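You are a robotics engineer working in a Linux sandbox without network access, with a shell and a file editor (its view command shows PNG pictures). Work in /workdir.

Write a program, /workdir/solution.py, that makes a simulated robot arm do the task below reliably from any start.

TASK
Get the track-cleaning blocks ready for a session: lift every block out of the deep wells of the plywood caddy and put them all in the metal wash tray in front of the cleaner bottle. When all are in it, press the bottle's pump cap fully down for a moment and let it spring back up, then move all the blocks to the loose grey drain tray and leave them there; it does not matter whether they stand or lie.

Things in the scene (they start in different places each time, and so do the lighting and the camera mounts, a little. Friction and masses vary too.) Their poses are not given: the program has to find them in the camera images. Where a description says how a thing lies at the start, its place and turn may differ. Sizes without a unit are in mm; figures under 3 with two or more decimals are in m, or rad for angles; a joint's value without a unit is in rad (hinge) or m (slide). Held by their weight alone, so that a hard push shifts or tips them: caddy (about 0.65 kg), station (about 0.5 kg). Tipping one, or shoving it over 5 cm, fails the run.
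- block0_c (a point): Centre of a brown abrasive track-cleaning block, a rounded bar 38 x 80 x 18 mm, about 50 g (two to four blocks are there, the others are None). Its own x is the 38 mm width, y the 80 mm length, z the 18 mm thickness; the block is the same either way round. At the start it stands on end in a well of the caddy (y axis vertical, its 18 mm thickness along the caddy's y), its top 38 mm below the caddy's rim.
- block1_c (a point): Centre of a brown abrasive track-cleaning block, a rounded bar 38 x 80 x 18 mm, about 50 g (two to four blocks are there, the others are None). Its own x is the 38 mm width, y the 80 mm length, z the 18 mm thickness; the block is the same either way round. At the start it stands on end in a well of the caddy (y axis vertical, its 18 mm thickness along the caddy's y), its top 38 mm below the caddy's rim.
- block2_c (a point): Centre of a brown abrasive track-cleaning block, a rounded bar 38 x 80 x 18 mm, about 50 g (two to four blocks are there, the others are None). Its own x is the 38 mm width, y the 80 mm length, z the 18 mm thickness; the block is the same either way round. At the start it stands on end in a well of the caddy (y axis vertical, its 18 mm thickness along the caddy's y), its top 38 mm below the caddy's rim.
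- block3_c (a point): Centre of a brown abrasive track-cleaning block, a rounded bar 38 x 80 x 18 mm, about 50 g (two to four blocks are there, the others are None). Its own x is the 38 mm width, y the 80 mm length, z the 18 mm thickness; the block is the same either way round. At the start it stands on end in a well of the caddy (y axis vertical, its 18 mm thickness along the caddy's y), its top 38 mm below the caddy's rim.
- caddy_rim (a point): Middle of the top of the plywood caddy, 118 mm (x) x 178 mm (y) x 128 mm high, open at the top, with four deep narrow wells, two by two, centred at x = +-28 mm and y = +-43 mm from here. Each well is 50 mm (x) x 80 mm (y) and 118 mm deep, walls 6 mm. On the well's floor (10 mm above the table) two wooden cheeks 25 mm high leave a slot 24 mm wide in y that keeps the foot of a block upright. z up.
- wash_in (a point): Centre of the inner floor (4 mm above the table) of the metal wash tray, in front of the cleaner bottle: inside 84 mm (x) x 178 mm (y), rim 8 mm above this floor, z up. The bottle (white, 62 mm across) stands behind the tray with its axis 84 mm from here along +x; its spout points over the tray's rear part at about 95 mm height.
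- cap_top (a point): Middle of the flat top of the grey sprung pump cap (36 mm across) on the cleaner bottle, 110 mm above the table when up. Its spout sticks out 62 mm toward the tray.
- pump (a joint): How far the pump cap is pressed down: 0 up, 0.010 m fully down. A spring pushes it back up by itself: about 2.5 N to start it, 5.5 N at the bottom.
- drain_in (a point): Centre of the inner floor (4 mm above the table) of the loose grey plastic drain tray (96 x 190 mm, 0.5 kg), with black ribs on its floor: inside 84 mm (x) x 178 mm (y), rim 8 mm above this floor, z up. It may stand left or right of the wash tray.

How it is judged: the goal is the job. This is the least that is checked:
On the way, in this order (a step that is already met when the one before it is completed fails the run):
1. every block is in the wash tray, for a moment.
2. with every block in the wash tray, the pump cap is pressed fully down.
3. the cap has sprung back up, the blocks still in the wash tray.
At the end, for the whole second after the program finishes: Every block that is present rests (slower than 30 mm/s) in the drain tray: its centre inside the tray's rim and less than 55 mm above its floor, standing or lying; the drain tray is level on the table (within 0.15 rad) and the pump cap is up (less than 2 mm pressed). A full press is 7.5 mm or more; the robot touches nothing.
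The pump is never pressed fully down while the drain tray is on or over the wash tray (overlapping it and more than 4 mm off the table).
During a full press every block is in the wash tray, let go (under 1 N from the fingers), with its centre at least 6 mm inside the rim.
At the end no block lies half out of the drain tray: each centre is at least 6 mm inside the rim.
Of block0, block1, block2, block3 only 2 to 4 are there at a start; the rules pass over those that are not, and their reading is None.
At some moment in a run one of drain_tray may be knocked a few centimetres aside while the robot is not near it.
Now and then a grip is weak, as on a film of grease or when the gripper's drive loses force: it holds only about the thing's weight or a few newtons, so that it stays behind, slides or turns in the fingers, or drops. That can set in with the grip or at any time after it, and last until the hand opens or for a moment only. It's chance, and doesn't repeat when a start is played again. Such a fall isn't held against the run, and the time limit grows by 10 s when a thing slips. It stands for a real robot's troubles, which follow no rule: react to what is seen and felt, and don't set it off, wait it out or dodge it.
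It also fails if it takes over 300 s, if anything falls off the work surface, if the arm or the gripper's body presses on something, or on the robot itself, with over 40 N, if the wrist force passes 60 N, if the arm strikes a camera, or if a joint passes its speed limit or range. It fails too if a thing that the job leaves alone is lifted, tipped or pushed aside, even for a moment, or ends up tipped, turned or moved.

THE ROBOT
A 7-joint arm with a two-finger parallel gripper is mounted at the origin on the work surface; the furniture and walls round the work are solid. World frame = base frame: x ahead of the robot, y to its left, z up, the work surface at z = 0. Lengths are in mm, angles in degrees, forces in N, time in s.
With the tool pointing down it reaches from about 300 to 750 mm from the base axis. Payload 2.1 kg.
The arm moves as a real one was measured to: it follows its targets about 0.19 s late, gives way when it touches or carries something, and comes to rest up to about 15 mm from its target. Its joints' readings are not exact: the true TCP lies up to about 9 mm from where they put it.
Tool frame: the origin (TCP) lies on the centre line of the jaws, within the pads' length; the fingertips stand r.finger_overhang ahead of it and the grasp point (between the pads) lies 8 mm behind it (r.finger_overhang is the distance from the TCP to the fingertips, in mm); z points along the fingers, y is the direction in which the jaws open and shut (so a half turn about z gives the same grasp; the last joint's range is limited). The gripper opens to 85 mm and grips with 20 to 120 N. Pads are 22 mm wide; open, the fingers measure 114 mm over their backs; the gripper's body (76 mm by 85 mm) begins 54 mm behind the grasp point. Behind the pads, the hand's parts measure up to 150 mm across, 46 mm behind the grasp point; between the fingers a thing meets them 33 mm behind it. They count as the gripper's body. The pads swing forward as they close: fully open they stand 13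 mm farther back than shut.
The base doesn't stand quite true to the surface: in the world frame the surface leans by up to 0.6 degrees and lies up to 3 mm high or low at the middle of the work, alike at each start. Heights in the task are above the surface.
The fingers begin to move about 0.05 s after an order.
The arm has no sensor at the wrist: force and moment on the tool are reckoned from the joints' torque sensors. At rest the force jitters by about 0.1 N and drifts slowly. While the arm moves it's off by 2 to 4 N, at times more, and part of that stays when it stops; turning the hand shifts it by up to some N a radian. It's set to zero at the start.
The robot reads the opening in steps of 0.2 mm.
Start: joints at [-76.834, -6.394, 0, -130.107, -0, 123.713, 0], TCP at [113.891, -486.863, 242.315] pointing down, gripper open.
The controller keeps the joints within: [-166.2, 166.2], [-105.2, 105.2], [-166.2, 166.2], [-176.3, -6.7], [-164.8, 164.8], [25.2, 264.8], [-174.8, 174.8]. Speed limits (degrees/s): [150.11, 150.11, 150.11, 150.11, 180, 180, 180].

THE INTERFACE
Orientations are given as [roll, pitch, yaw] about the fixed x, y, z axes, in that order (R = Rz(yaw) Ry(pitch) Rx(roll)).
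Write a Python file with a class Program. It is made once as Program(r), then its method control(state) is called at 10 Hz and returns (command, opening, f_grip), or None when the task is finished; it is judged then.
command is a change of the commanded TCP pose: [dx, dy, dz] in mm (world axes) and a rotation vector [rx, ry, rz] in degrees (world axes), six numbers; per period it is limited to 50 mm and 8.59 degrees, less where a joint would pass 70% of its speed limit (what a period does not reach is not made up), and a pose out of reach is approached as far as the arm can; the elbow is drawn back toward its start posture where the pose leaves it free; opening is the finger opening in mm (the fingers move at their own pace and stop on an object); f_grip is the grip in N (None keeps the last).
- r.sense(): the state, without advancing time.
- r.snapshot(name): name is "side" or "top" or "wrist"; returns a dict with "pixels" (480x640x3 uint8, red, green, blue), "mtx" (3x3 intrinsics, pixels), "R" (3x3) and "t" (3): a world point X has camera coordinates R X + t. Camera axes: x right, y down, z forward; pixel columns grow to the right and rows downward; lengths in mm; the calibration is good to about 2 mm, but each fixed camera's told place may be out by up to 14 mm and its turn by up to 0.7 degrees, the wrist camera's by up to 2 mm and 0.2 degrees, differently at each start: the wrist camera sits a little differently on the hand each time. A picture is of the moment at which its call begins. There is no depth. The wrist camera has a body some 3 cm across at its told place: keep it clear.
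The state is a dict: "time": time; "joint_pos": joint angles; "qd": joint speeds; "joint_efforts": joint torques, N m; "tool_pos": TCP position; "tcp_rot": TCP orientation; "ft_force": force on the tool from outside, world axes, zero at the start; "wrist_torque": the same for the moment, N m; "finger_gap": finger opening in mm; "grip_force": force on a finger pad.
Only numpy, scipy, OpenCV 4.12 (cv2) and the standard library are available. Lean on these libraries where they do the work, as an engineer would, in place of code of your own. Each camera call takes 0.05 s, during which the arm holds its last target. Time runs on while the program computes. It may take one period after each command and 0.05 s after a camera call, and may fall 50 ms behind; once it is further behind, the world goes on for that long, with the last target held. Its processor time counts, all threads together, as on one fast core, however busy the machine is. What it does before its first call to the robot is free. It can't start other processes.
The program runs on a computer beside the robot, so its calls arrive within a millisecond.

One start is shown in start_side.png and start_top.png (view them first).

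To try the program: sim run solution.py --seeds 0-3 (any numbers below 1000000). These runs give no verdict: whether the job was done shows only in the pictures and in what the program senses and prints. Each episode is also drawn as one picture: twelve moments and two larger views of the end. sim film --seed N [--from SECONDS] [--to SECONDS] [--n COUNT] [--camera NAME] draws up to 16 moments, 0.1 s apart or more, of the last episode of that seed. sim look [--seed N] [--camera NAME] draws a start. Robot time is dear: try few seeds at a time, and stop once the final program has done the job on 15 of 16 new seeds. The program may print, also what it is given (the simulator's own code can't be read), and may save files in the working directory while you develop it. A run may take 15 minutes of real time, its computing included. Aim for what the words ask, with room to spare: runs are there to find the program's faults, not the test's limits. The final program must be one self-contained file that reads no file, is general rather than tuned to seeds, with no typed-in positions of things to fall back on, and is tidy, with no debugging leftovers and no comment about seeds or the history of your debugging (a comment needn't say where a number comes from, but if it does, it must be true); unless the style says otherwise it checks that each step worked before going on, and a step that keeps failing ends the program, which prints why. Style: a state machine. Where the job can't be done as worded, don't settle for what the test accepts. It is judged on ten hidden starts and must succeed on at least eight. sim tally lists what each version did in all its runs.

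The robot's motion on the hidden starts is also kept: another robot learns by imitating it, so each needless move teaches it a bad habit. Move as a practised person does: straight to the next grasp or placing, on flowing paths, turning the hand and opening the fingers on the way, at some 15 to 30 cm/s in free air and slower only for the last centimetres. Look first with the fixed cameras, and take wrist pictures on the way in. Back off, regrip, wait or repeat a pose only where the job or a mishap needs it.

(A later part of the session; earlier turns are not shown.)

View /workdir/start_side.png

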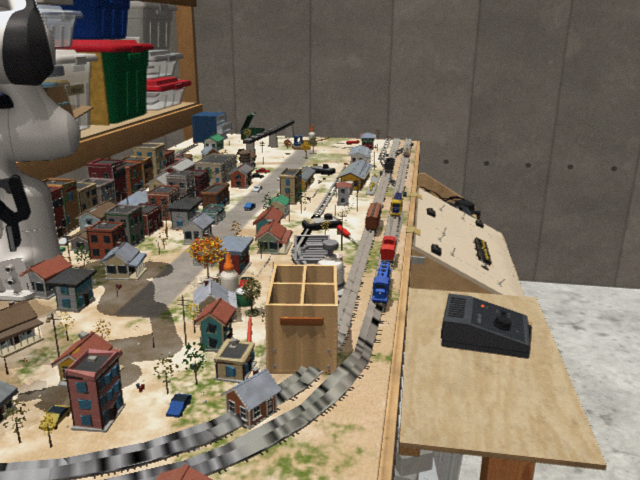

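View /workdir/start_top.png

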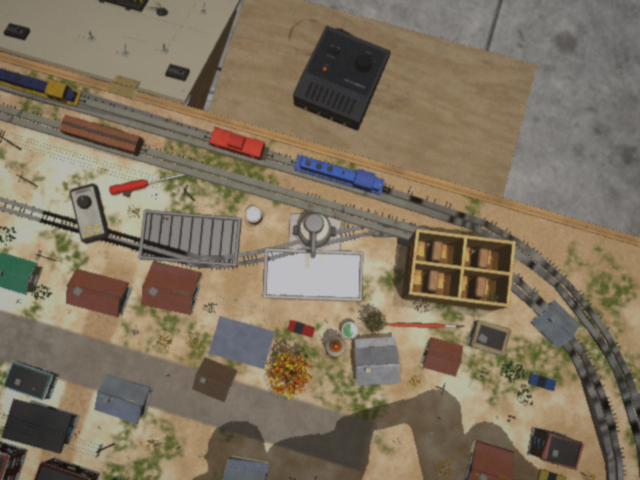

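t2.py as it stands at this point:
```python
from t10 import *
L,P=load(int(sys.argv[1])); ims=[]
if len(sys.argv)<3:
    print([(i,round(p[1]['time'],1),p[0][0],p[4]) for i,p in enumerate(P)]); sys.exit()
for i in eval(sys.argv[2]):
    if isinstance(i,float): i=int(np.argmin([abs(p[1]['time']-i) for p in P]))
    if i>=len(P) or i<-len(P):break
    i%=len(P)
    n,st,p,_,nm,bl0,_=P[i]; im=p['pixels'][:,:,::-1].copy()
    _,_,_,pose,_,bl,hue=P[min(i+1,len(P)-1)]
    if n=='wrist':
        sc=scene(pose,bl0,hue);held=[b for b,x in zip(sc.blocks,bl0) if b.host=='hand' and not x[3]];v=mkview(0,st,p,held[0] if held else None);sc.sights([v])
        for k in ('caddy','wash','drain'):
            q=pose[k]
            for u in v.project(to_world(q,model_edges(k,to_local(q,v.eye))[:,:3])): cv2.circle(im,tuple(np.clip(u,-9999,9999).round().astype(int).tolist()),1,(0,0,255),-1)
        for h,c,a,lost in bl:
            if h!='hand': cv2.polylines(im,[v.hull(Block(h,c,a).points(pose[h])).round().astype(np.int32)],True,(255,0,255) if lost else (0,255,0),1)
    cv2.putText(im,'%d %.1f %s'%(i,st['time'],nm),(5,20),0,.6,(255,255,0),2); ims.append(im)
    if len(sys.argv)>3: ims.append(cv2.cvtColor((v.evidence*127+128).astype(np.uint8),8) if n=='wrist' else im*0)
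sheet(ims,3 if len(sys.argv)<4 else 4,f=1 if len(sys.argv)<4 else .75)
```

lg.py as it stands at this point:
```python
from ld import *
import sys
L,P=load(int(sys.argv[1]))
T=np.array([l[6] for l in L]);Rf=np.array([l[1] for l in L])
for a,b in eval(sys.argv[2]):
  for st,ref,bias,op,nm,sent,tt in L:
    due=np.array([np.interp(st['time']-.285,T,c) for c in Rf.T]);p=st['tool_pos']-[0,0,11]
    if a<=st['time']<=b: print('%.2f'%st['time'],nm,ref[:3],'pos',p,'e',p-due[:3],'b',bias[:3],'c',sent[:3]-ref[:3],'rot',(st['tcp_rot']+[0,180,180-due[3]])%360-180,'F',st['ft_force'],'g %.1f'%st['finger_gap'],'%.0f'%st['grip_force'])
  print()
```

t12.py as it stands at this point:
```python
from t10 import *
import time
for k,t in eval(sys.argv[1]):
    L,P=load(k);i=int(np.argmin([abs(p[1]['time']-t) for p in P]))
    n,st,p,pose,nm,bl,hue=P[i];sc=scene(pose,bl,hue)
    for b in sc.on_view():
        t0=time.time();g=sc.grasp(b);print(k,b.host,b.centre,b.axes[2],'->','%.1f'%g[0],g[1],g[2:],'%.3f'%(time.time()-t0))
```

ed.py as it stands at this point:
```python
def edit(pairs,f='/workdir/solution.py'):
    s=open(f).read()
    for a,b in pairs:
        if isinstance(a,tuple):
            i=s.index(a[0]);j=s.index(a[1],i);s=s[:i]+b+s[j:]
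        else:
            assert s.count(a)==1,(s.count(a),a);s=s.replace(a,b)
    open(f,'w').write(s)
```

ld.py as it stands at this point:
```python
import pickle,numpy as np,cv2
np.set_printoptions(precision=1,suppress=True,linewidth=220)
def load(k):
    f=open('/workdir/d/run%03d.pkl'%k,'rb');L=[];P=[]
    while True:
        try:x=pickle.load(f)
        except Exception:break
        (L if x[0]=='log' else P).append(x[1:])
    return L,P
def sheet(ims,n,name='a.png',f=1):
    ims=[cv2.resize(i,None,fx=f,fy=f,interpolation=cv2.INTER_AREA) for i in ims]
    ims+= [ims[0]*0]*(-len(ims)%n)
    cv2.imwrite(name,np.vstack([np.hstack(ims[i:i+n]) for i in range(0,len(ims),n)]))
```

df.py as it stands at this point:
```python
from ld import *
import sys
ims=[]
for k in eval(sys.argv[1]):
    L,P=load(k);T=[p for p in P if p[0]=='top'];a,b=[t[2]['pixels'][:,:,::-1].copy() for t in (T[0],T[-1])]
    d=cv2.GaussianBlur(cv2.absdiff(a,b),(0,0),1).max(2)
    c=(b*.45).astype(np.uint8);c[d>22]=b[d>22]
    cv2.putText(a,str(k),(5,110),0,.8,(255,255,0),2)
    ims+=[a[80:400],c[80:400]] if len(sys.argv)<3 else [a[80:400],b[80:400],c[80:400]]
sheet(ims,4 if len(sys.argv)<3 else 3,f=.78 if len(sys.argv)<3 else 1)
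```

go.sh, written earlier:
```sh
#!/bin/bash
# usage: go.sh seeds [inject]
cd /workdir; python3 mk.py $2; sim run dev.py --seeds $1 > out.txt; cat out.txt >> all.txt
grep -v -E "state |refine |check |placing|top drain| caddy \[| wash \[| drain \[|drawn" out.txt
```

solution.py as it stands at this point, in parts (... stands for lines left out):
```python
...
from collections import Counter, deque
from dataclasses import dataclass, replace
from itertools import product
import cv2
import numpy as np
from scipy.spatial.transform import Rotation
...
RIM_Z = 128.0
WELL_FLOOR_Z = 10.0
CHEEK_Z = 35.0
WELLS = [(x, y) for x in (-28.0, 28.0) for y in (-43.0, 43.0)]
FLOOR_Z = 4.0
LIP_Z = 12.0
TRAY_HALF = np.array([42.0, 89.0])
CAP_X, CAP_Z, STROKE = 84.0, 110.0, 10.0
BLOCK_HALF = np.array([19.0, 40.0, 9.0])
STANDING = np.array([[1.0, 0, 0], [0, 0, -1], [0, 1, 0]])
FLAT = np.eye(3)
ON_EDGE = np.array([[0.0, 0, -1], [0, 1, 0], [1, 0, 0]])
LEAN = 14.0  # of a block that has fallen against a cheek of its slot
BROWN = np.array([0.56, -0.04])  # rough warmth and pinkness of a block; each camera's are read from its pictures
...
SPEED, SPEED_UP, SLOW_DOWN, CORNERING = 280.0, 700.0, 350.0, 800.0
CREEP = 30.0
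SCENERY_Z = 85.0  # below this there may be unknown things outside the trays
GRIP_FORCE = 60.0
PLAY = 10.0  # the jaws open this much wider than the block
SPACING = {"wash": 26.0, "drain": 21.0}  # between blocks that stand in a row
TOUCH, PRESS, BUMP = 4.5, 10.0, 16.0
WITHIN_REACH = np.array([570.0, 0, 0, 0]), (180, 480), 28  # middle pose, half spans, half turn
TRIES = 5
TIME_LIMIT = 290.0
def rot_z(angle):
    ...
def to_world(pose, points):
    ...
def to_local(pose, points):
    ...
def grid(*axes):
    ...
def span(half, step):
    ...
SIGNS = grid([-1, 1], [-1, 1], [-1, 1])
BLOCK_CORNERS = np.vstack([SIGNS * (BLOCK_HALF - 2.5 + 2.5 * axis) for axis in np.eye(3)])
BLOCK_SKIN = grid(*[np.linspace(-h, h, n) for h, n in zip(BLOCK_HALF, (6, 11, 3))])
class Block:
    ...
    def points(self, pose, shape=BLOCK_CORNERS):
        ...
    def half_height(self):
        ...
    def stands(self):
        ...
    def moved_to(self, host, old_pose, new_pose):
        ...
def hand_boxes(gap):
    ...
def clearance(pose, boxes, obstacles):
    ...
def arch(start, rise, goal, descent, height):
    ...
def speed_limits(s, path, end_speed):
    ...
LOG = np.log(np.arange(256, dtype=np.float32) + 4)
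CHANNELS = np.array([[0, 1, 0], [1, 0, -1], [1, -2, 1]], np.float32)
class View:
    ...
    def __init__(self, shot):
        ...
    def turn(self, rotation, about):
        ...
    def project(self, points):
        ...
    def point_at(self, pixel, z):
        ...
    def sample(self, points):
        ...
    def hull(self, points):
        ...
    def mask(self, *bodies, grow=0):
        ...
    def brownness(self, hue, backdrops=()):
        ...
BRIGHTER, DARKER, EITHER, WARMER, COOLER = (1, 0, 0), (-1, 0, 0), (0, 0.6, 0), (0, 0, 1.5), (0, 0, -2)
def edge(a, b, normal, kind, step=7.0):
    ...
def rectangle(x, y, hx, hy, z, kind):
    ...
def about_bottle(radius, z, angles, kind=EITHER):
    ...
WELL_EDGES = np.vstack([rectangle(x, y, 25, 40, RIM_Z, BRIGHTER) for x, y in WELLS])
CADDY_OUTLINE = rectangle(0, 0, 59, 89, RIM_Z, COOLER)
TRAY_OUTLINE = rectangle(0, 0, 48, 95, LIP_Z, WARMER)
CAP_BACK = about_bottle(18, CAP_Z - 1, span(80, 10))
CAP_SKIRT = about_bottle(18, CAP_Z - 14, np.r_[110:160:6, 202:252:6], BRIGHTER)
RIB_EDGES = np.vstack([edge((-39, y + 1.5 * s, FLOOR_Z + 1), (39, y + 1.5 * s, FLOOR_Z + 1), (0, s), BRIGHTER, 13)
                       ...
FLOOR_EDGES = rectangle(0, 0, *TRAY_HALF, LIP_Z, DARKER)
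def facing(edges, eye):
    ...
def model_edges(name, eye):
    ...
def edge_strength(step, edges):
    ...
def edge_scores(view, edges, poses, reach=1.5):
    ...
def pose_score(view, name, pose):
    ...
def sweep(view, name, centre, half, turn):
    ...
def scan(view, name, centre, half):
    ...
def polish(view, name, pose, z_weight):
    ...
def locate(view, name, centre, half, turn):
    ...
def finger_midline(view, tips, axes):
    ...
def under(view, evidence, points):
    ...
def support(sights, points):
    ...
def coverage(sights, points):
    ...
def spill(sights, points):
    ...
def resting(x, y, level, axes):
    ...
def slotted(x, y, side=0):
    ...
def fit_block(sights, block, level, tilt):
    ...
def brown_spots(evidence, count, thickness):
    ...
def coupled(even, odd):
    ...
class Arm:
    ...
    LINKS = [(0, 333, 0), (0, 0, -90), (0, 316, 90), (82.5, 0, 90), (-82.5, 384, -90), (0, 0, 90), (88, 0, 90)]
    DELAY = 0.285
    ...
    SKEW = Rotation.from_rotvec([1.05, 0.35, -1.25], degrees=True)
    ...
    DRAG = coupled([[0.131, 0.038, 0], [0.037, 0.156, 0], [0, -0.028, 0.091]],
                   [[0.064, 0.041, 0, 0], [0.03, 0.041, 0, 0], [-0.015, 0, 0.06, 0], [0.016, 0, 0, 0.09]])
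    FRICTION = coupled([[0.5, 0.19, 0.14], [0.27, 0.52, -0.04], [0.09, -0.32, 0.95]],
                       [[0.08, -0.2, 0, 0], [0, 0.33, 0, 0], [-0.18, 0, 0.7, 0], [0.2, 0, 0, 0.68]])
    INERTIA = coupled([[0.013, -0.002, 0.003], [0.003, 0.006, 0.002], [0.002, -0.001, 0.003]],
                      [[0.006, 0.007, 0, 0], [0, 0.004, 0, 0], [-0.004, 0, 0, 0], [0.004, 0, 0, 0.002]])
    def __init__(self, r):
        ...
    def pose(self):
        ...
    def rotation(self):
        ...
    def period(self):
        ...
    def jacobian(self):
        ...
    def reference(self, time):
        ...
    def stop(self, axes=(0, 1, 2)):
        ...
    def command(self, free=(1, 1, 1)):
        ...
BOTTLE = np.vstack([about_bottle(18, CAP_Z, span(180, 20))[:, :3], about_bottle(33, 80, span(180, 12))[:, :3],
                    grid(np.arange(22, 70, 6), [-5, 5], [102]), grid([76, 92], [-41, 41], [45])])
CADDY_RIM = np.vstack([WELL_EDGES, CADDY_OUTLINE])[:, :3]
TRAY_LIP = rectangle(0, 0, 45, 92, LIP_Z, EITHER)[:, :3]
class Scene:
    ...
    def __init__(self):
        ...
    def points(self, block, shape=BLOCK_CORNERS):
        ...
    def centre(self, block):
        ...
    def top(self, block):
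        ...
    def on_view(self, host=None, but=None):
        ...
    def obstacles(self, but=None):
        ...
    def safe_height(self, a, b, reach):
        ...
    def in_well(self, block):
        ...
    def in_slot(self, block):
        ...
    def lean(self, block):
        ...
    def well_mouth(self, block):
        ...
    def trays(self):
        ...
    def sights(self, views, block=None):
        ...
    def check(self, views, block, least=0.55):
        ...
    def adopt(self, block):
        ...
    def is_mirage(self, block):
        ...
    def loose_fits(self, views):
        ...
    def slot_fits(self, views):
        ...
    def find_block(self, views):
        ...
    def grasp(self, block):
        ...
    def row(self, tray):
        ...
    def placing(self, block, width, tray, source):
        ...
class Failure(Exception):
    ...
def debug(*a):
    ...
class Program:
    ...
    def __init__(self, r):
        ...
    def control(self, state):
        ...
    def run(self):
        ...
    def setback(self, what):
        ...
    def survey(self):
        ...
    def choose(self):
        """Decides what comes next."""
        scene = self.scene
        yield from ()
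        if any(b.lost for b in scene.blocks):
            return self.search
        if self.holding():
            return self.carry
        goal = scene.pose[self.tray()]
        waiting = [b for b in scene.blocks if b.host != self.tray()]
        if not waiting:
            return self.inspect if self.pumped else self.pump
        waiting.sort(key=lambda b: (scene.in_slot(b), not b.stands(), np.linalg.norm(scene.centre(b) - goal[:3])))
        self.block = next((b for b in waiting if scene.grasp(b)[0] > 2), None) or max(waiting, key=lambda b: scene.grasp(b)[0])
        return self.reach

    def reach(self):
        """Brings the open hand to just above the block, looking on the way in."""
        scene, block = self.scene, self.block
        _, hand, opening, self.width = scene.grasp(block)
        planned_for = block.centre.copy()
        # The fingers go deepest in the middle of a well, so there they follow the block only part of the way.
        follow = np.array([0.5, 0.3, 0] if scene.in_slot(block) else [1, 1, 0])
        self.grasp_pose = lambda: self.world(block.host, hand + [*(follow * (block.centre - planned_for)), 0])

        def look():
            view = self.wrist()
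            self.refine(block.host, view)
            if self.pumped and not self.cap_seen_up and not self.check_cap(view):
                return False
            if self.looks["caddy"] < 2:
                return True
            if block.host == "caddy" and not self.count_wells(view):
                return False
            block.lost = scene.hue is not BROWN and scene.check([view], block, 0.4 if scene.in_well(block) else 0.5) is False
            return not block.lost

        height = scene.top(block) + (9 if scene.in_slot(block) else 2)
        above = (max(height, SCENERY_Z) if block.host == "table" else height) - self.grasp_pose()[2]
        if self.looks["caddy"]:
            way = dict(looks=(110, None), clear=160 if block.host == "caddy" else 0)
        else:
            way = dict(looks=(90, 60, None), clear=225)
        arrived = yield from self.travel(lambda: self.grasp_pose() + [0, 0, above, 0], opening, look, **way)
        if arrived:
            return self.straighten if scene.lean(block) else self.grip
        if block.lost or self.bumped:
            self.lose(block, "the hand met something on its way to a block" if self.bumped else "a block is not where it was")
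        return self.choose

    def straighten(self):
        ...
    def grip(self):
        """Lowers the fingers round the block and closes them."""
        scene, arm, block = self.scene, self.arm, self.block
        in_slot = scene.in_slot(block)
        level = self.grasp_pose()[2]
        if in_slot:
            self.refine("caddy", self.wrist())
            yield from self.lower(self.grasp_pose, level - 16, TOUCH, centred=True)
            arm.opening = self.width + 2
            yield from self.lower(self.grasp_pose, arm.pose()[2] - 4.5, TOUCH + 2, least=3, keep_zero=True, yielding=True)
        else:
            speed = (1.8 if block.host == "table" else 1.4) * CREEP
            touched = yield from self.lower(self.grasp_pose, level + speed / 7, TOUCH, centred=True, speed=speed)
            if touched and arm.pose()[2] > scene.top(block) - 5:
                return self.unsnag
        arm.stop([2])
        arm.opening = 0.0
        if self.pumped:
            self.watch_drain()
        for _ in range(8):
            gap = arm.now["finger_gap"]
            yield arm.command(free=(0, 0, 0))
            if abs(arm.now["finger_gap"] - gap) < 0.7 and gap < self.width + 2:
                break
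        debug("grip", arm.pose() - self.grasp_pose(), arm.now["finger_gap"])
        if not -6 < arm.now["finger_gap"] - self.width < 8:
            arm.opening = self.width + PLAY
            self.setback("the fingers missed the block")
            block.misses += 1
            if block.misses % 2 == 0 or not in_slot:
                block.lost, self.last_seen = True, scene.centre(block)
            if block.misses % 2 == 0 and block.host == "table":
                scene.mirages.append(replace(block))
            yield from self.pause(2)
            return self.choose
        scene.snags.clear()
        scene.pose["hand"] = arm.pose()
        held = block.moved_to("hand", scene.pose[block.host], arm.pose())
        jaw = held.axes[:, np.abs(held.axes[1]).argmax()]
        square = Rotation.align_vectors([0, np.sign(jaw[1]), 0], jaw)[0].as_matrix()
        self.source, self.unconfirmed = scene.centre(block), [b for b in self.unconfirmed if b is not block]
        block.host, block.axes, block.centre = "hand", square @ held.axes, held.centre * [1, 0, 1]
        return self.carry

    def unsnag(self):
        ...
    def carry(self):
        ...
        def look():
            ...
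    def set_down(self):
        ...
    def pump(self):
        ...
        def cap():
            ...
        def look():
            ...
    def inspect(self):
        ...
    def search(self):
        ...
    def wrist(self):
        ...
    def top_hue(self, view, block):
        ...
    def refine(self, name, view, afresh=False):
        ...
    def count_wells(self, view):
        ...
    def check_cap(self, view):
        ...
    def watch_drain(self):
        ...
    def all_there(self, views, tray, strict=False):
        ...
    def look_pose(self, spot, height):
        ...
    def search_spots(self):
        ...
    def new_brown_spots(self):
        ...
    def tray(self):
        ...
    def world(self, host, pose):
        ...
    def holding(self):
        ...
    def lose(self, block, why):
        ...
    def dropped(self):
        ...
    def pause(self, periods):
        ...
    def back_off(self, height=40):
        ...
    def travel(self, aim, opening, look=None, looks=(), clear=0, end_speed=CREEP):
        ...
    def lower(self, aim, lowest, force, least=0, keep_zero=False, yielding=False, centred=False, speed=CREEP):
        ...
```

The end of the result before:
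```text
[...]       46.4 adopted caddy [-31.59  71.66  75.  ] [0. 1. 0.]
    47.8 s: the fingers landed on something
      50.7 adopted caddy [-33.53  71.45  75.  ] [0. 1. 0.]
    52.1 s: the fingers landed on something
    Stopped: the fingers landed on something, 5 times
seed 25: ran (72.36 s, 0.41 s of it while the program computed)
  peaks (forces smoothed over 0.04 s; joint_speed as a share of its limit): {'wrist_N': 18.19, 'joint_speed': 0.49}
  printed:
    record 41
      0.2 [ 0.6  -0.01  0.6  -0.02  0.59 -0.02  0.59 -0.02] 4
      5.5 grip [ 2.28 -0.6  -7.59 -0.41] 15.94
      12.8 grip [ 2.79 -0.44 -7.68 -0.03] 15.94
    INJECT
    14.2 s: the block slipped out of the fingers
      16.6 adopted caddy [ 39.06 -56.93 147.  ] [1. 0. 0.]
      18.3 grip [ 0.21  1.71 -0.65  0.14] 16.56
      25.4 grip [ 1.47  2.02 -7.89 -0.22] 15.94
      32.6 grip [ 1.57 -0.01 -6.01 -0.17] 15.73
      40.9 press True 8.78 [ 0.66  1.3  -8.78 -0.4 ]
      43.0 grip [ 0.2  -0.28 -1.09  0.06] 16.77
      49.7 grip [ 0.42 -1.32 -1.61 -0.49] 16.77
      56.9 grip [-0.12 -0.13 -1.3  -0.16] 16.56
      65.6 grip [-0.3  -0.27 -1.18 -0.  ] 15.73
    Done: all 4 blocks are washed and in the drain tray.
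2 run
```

```bash
cd /workdir && export OMP_NUM_THREADS=1 OPENBLAS_NUM_THREADS=1; python3 t2.py 40 "[14.3,15.2,30.3,31.,33.3,34.3]"; python3 lg.py 40 "[(30.7,31.5),(34.3,35.1)]" | cut -c1-200; python3 t12.py "[(40,34.3)]"; awk '/record 40/,/Stopped/' out.txt | awk '$1>15 && $1<16' | sort -k9 -n | tail -20
```

View /workdir/a.png

```text
30.75 reach [ 541.  -250.3  161.8] pos [ 545.2 -215.2  174. ] e [-2.7  2.2  3.4] b [0.5 0.2 2.2] c [ 9.7 -1.2 -2. ] rot [-1.2 -0.4  1.3] F [-0.5 -1.3  0.4] g 26.1 0
30.85 reach [ 540.8 -251.2  147.3] pos [ 542.3 -230.4  172. ] e [-2.3  2.4  2.8] b [ 1.  -0.3  1.7] c [  6.1  -0.7 -11.3] rot [-1.1 -0.3  1.2] F [ 0.5 -0.8  1.4] g 26.1 0
30.95 reach [ 540.7 -251.2  134.5] pos [ 540.7 -242.3  167. ] e [-1.5  1.8  1. ] b [ 1.2 -0.6  1.5] c [ 4.4 -2.1 -2.7] rot [-1.  -0.1  1.2] F [-0.2 -1.3  0.5] g 26.1 0
31.05 reach [ 540.8 -251.1  123.4] pos [ 540.2 -249.4  156.4] e [-0.7  1.  -3.2] b [ 1.4 -0.8  2.1] c [ 4.3 -2.2  0.1] rot [-0.9  0.   1.2] F [-0.  -1.3  0.6] g 26.1 0
31.20 reach [ 540.8 -251.1  118.3] pos [ 541.8 -253.   136. ] e [ 1.  -1.9 -3. ] b [ 1.2 -0.4  2.6] c [ 3.5 -1.1  0.5] rot [-1.   0.   1.2] F [-0.2 -0.8 -0.4] g 26.1 0
31.30 search [ 542.7 -253.4  134.4] pos [ 542.7 -253.4  127.4] e [ 1.9 -2.3 -2.3] b [ 1.2 -0.4  2.6] c [-3.6  1.7 10.3] rot [-1.  -0.1  1.1] F [-12.1   2.4  33.6] g 26.1 20
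31.40 search [ 542.8 -253.5  148.4] pos [ 543.8 -253.9  127.5] e [ 3.  -2.8  4.8] b [ 1.  -0.3  2.6] c [-2.3  0.4 13.8] rot [-1.1 -0.4  1.1] F [-0.1 -4.1  2.6] g 31.9 2
31.50 search [ 543.9 -254.2  169.4] pos [ 543.8 -254.5  128.4] e [ 2.7 -3.1  7.6] b [ 0.8 -0.1  2.6] c [-2.5 -0.2 14.1] rot [-1.2 -0.5  1. ] F [-0.4 -1.  -1.8] g 46.8 0

34.31 reach [ 541.8 -251.4  136.9] pos [ 538.1 -253.7  182.3] e [-4.7 -2.9 -1.2] b [-2.4  0.6  3.7] c [1.4 0.1 1.4] rot [-1.3 -0.3  1.2] F [ 1.  -1.7  0.7] g 27.9 0
34.41 reach [ 542.2 -251.3  124.5] pos [ 536.1 -252.7  162.4] e [-5.8 -1.3 -1.8] b [-1.3  0.8  4. ] c [ 3.1 -0.2  1.4] rot [-1.3 -0.3  1.2] F [ 0.7 -0.8  0.1] g 27.9 0
34.56 reach [ 542.4 -251.2  119. ] pos [ 537.1 -252.9  141.1] e [-4.7 -1.5 -0.5] b [-0.5  1.1  4.1] c [3.6 0.2 1.6] rot [-1.3 -0.2  1.3] F [ 0.4 -1.1  0.6] g 27.9 0
34.66 reach [ 542.5 -251.2  116.6] pos [ 538.8 -253.2  132.2] e [-3.2 -1.9  0.6] b [0.1 1.4 4. ] c [3.5 0.8 1.5] rot [-1.3 -0.2  1.2] F [-0.4 -1.7 -0.1] g 27.9 0
34.76 grip [ 542.5 -251.2  113.5] pos [ 540.5 -253.1  127.8] e [-1.7 -1.9  4.2] b [0.4 1.7 4. ] c [ 3.3  1.3 -1.4] rot [-1.3 -0.4  1.1] F [-1.2 -0.3  2.2] g 27.9 0
34.86 unsnag [ 541.1 -253.   130.6] pos [ 541.1 -253.   127.7] e [-1.3 -1.8  9. ] b [0.4 1.7 4. ] c [-0.6  2.3  4.5] rot [-1.3 -0.5  1.1] F [-3.8 -0.6  8.1] g 27.9 4
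34.96 unsnag [ 541.1 -253.   137.7] pos [ 541.1 -253.   127.7] e [-1.4 -1.9 11.5] b [0.4 1.7 4. ] c [-3.9  3.7 11.2] rot [-1.3 -0.5  1. ] F [-4.2 -0.3  8.4] g 27.9 4
35.06 unsnag [ 541.1 -253.   144.8] pos [ 541.2 -253.1  128.1] e [-1.  -1.7 12. ] b [0.4 1.7 4. ] c [-2.4  2.8  9. ] rot [-1.4 -0.5  1.1] F [-1.1 -0.8 -0.1] g 27.9 0

40 wash [ -8.21 -22.76  44.  ] [0. 1. 0.] -> 7.2 [ -8.21 -22.76  68.     0.06] (np.float64(32.0), np.float64(18.0)) 0.067
40 caddy [-32.61  72.14  75.  ] [0. 1. 0.] -> -1.8 [-32.61  72.14  99.    -3.41] (np.float64(28.0), np.float64(18.0)) 0.073
40 wash [-6.69 21.95 44.  ] [0. 1. 0.] -> 7.2 [-6.69 21.95 68.   -0.01] (np.float64(32.0), np.float64(18.0)) 0.074
40 wash [-5.59 70.26 44.  ] [0. 1. 0.] -> 7.3 [-5.59 70.26 68.    0.02] (np.float64(32.0), np.float64(18.0)) 0.064
      15.3 found caddy [-16.31  67.52  54.  ] [1. 0. 0.] 1397.35 0.48 0.70 0.07
      15.3 found caddy [-41.3   78.32  54.  ] [1. 0. 0.] 1286.43 0.36 0.77 0.08
      15.3 found caddy [-41.81  77.95  54.  ] [1. 0. 0.] 1249.31 0.37 0.76 0.08
      15.3 found caddy [-42.61  77.71  54.  ] [1. 0. 0.] 1348.22 0.36 0.78 0.08
      15.4 state choose
      15.4 state reach
      15.8 check caddy [ 26.  -43.5  50. ] [-4.  0.  0.] 0.62 0.94 0.00
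      15.3 found caddy [-33.81  68.3   75.54] [-0.    0.99  0.13] 3080.59 0.73 0.97 0.00
      15.3 found caddy [-33.84  67.88  75.54] [-0.    0.99  0.13] 3041.77 0.74 0.95 0.00
      15.3 found caddy [-33.97  67.89  75.53] [-0.    0.99  0.13] 3055.88 0.74 0.96 0.00
      15.2 refine caddy [ 580.99 -320.23   -0.96    4.97] 0.76 0.77 262.87
      15.8 refine caddy [ 580.72 -320.33   -0.62    4.96] 0.80 273.32
      15.3 found caddy [-33.51  67.84  75.6 ] [-0.01  0.99 -0.13] 3036.98 0.74 0.95 0.00
      15.3 found caddy [-33.16  71.82  75.  ] [0. 1. 0.] 3158.66 0.63 0.94 0.00
      15.3 found caddy [-33.32  71.54  75.  ] [0. 1. 0.] 3136.65 0.64 0.93 0.00
      15.3 found caddy [-33.47  72.29  75.  ] [0. 1. 0.] 3254.77 0.62 0.97 0.00
      15.3 found caddy [-33.49  71.87  75.  ] [0. 1. 0.] 3188.90 0.63 0.95 0.00
      15.3 found caddy [-33.51  72.56  75.  ] [0. 1. 0.] 3294.46 0.61 0.98 0.00
      15.3 found caddy [-33.63  71.87  75.  ] [0. 1. 0.] 3202.60 0.63 0.95 0.00
      15.4 adopted caddy [-33.51  72.56  75.  ] [0. 1. 0.]
```

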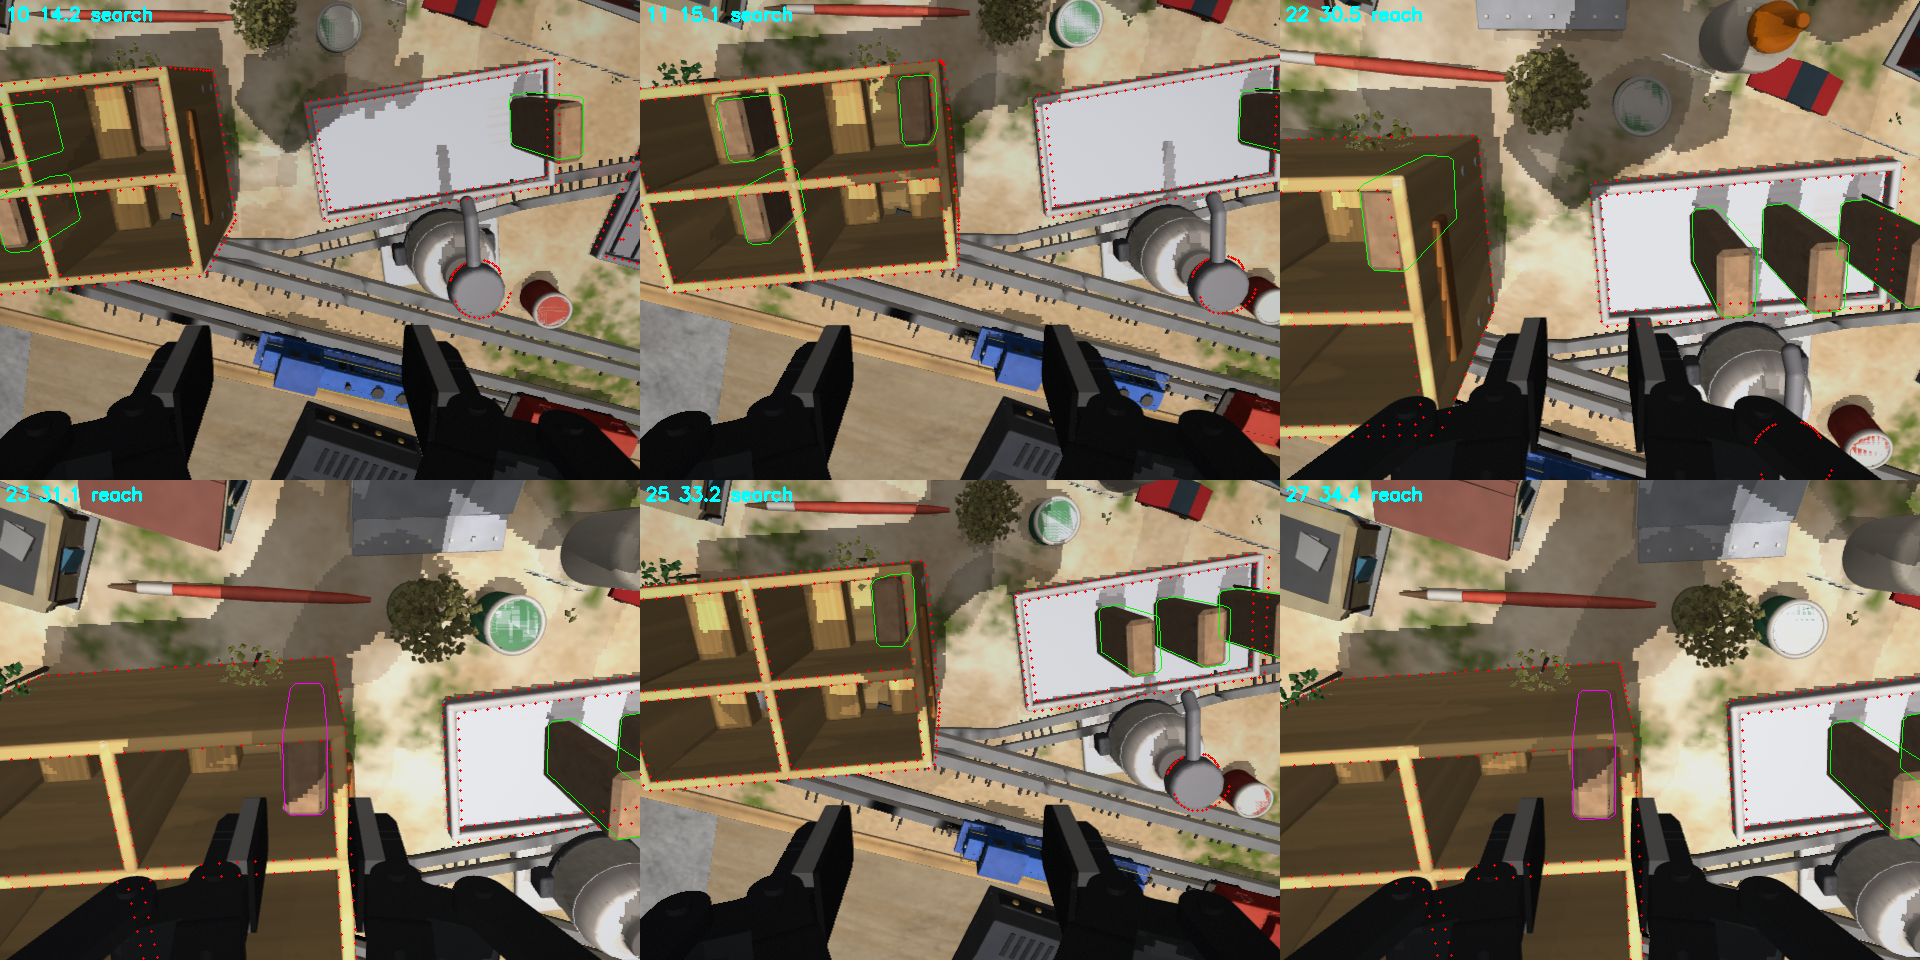

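```bash
cd /workdir && cat > e34.py <<'E'
from ed import edit
edit([
("        _, hand, opening, self.width = scene.grasp(block)","        merit, hand, opening, self.width = scene.grasp(block)"),
('''        height = scene.top(block) + (9 if scene.in_slot(block) else 2)
        above = (max(height, SCENERY_Z) if block.host == "table" else height) - self.grasp_pose()[2]
''','''        goal = self.grasp_pose()
        if block.host == "table" or merit < ROOMY:
            above = scene.safe_height(goal, goal, 60) - goal[2]
        else:
            above = scene.top(block) + (9 if scene.in_slot(block) else 2) - goal[2]
'''),
("scene.grasp(b)[0] > 2), None)","scene.grasp(b)[0] > ROOMY), None)"),
("TRIES = 5\n","ROOMY = 2.0  # a grasp of less merit may brush against something\nTRIES = 5\n"),
('speed = (1.8 if block.host == "table" else 1.4) * CREEP','speed = (1.8 if arm.pose()[2] > level + 60 else 1.4) * CREEP'),
])
E
python3 e34.py; ./go.sh 26-30 inj2.py | grep -v " grip \| 0\.[0-9] \["
```

```text
seed 26: ran (63.58 s, 0.28 s of it while the program computed)
  peaks (forces smoothed over 0.04 s; joint_speed as a share of its limit): {'wrist_N': 13.0, 'joint_speed': 0.51}
  printed:
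    record 44
      33.5 press True 8.69 [-1.63  0.69 -8.69  0.01]
    INJECT carry 6 at 50.1
    50.5 s: the block slipped out of the fingers
      53.0 adopted drain [23.92 16.09 13.  ] [0. 0. 1.]
    Done: all 4 blocks are washed and in the drain tray.
seed 27: ran (76.57 s, 0.37 s of it while the program computed)
  peaks (forces smoothed over 0.04 s; joint_speed as a share of its limit): {'wrist_N': 12.2, 'joint_speed': 0.51}
  printed:
    record 43
    INJECT carry 2 at 21.7
    22.1 s: the block slipped out of the fingers
      24.5 adopted table [481.27 -33.13  11.  ] [0. 0. 1.]
      44.3 press True 7.85 [ 0.72  1.01 -7.85 -0.54]
    Done: all 4 blocks are washed and in the drain tray.
seed 28: ran (62.0 s, 0.4 s of it while the program computed)
  peaks (forces smoothed over 0.04 s; joint_speed as a share of its limit): {'wrist_N': 11.6, 'joint_speed': 0.46}
  printed:
    record 45
    INJECT carry 1 at 14.6
    15.1 s: the block slipped out of the fingers
      17.4 adopted table [506.17 -53.9   11.  ] [0. 0. 1.]
      37.9 press True 7.78 [ 0.16  0.98 -7.78  0.28]
    Done: all 3 blocks are washed and in the drain tray.
seed 29: ran (34.74 s, 0.34 s of it while the program computed)
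  peaks (forces smoothed over 0.04 s; joint_speed as a share of its limit): {'wrist_N': 13.05, 'joint_speed': 0.36}
  printed:
    record 42
      19.4 press True 8.35 [-0.63  0.22 -8.35 -0.02]
    INJECT carry 2 at 22.9
    23.4 s: the block slipped out of the fingers
      25.9 adopted drain [  5.05 -26.71  13.  ] [0. 0. 1.]
    Done: all 2 blocks are washed and in the drain tray.
seed 30: ran (39.76 s, 0.36 s of it while the program computed)
  peaks (forces smoothed over 0.04 s; joint_speed as a share of its limit): {'wrist_N': 14.67, 'joint_speed': 0.31}
  printed:
    record 46
      18.8 press True 7.03 [-1.3  -0.11 -7.03  0.27]
    INJECT carry 3 at 28.6
    29.0 s: the block slipped out of the fingers
      31.4 adopted table [ 626.82 -296.05   21.  ] [1. 0. 0.]
    Done: all 2 blocks are washed and in the drain tray.
5 run
```

```bash
cd /workdir && export OMP_NUM_THREADS=1 OPENBLAS_NUM_THREADS=1; cat > pr.py <<'E'
from ld import *
import sys
for k in eval(sys.argv[1]):
    L,P=load(k);i=max(j for j,l in enumerate(L) if l[4]=='pump')
    print(k,' '.join('%.1f/%.1f'%(l[0]['tool_pos'][2]-11,l[0]['ft_force'][2]) for l in L[i-12:i+4]))
E
python3 pr.py "[42,43,44,45,46,36,38]"
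cat > ends.py <<'E'
import sys,glob,cv2,os,numpy as np
from ld import sheet
ims=[]
for s in eval(sys.argv[1]):
    f=max(glob.glob('/workdir/pics/film_*_%d.png'%s),key=os.path.getmtime);im=cv2.imread(f)[675:].copy()
    cv2.putText(im,str(s),(150,30),0,1,(255,255,0),2);ims.append(im)
sheet(ims,2,f=.75)
E
python3 ends.py "[21,26,27,28,29,30]"; sim tally | tail -6
```

View /workdir/a.png

```text
42 134.5/0.2 124.8/-1.8 118.6/-1.0 115.3/-0.0 113.0/0.2 110.0/0.7 107.4/2.7 106.2/3.4 105.1/5.1 103.4/6.0 101.4/6.5 99.2/6.7 98.7/11.2 98.7/10.6 98.8/9.0 101.5/3.2
43 133.5/0.5 123.3/0.6 116.8/-0.1 113.7/-0.2 111.6/0.6 109.1/0.4 107.5/2.7 106.8/2.4 105.6/2.6 103.7/4.0 101.5/5.5 99.4/5.8 98.6/10.6 98.5/11.3 98.7/8.7 101.5/3.6
44 120.6/-0.5 115.0/0.3 111.2/0.2 108.2/2.8 107.0/2.6 106.4/3.6 105.0/4.0 103.2/3.9 101.1/5.7 99.1/5.6 98.7/9.2 98.6/9.5 98.6/10.6 98.5/12.4 98.6/10.2 101.1/2.1
45 147.1/2.7 134.2/0.5 122.7/0.7 114.6/0.7 110.8/0.8 109.2/0.0 108.0/2.2 107.6/2.5 106.5/2.7 104.6/4.3 102.3/4.8 100.1/6.0 98.4/14.0 98.5/11.7 98.7/8.8 101.2/4.0
46 121.6/0.3 115.5/0.7 112.4/0.7 110.3/1.3 107.9/2.1 106.8/2.9 105.7/3.7 104.1/4.0 102.0/3.9 99.8/4.0 98.6/5.8 98.6/8.9 98.4/12.0 98.4/14.2 98.6/8.6 101.3/2.5
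36 137.9/1.5 128.2/0.8 121.3/-0.1 116.6/1.2 113.4/1.0 110.3/0.9 107.8/3.3 106.8/3.4 106.0/3.5 104.5/4.1 102.4/5.0 100.2/5.3 98.4/13.7 98.4/10.3 98.6/6.2 101.4/3.7
38 118.3/0.1 115.2/-0.1 113.3/1.2 110.6/0.3 107.9/3.0 106.5/3.6 105.4/3.6 103.9/3.0 102.0/4.3 99.9/5.2 98.7/7.3 98.6/10.4 98.6/13.0 98.5/15.6 98.7/10.4 101.2/2.4
version 13, dev.py: 3 runs, on seeds 9,11,14; peak wrist force 15 N, highest fall 69 mm, largest shift of a thing to be left alone 40 mm
version 14, dev.py: 4 runs, on seeds 16,20-22; peak wrist force 26 N, highest fall 126 mm, largest shift of a thing to be left alone 10 mm
version 15, dev.py: 4 runs, on seeds 21-24; peak wrist force 42 N, highest fall 88 mm, largest shift of a thing to be left alone 4 mm
version 16, dev.py: 2 runs, on seeds 24-25; peak wrist force 18 N, highest fall 88 mm, largest shift of a thing to be left alone 6 mm
version 17, dev.py: 5 runs, on seeds 26-30; peak wrist force 15 N, highest fall 110 mm, largest shift of a thing to be left alone 27 mm
The program as it stands hasn't run.
```

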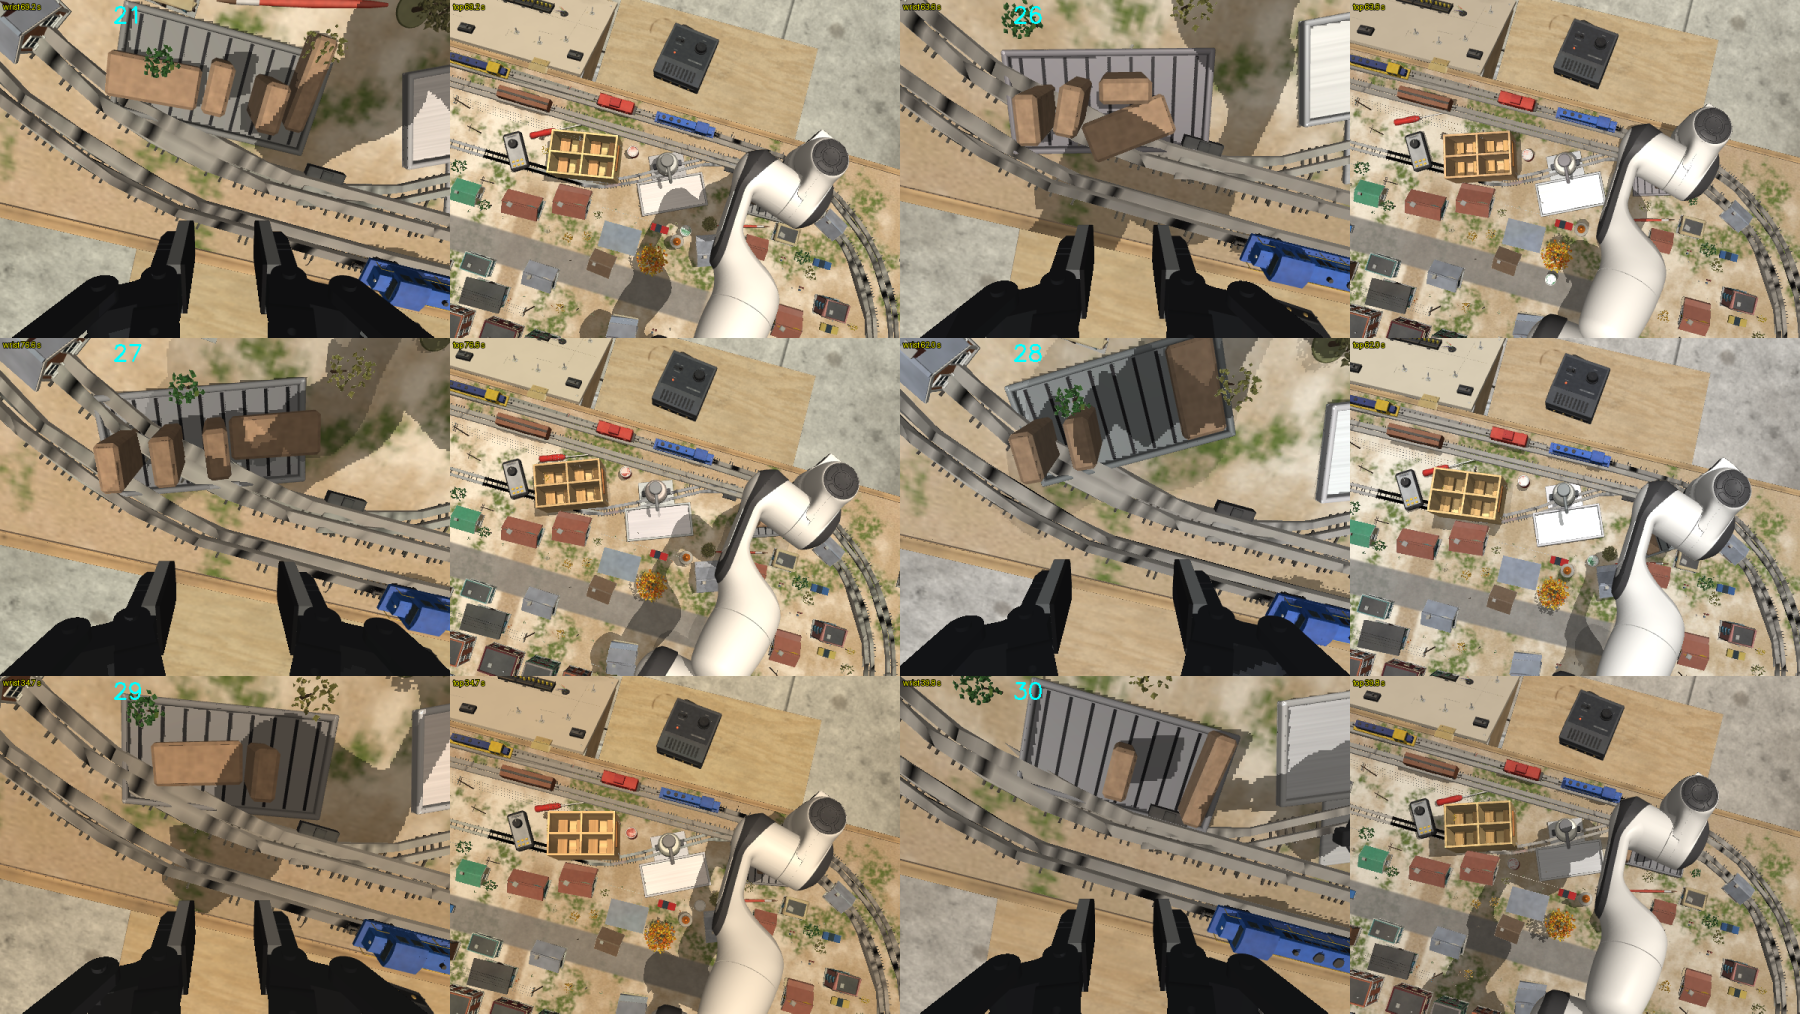

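```bash
cd /workdir && export OMP_NUM_THREADS=1 OPENBLAS_NUM_THREADS=1; python3 df.py "range(42,47)" 1; grep "record\|top drain \[ *-\?[1-9][0-9]" out.txt
```

View /workdir/a.png

```text
    record 44
      35.4 top drain [ 15.85 -14.22  -0.    12.42] 0.47 -0.00
    record 43
    record 45
      55.3 top drain [-35.99  11.74  -0.     0.59] 0.54 0.02
    record 42
    record 46
```

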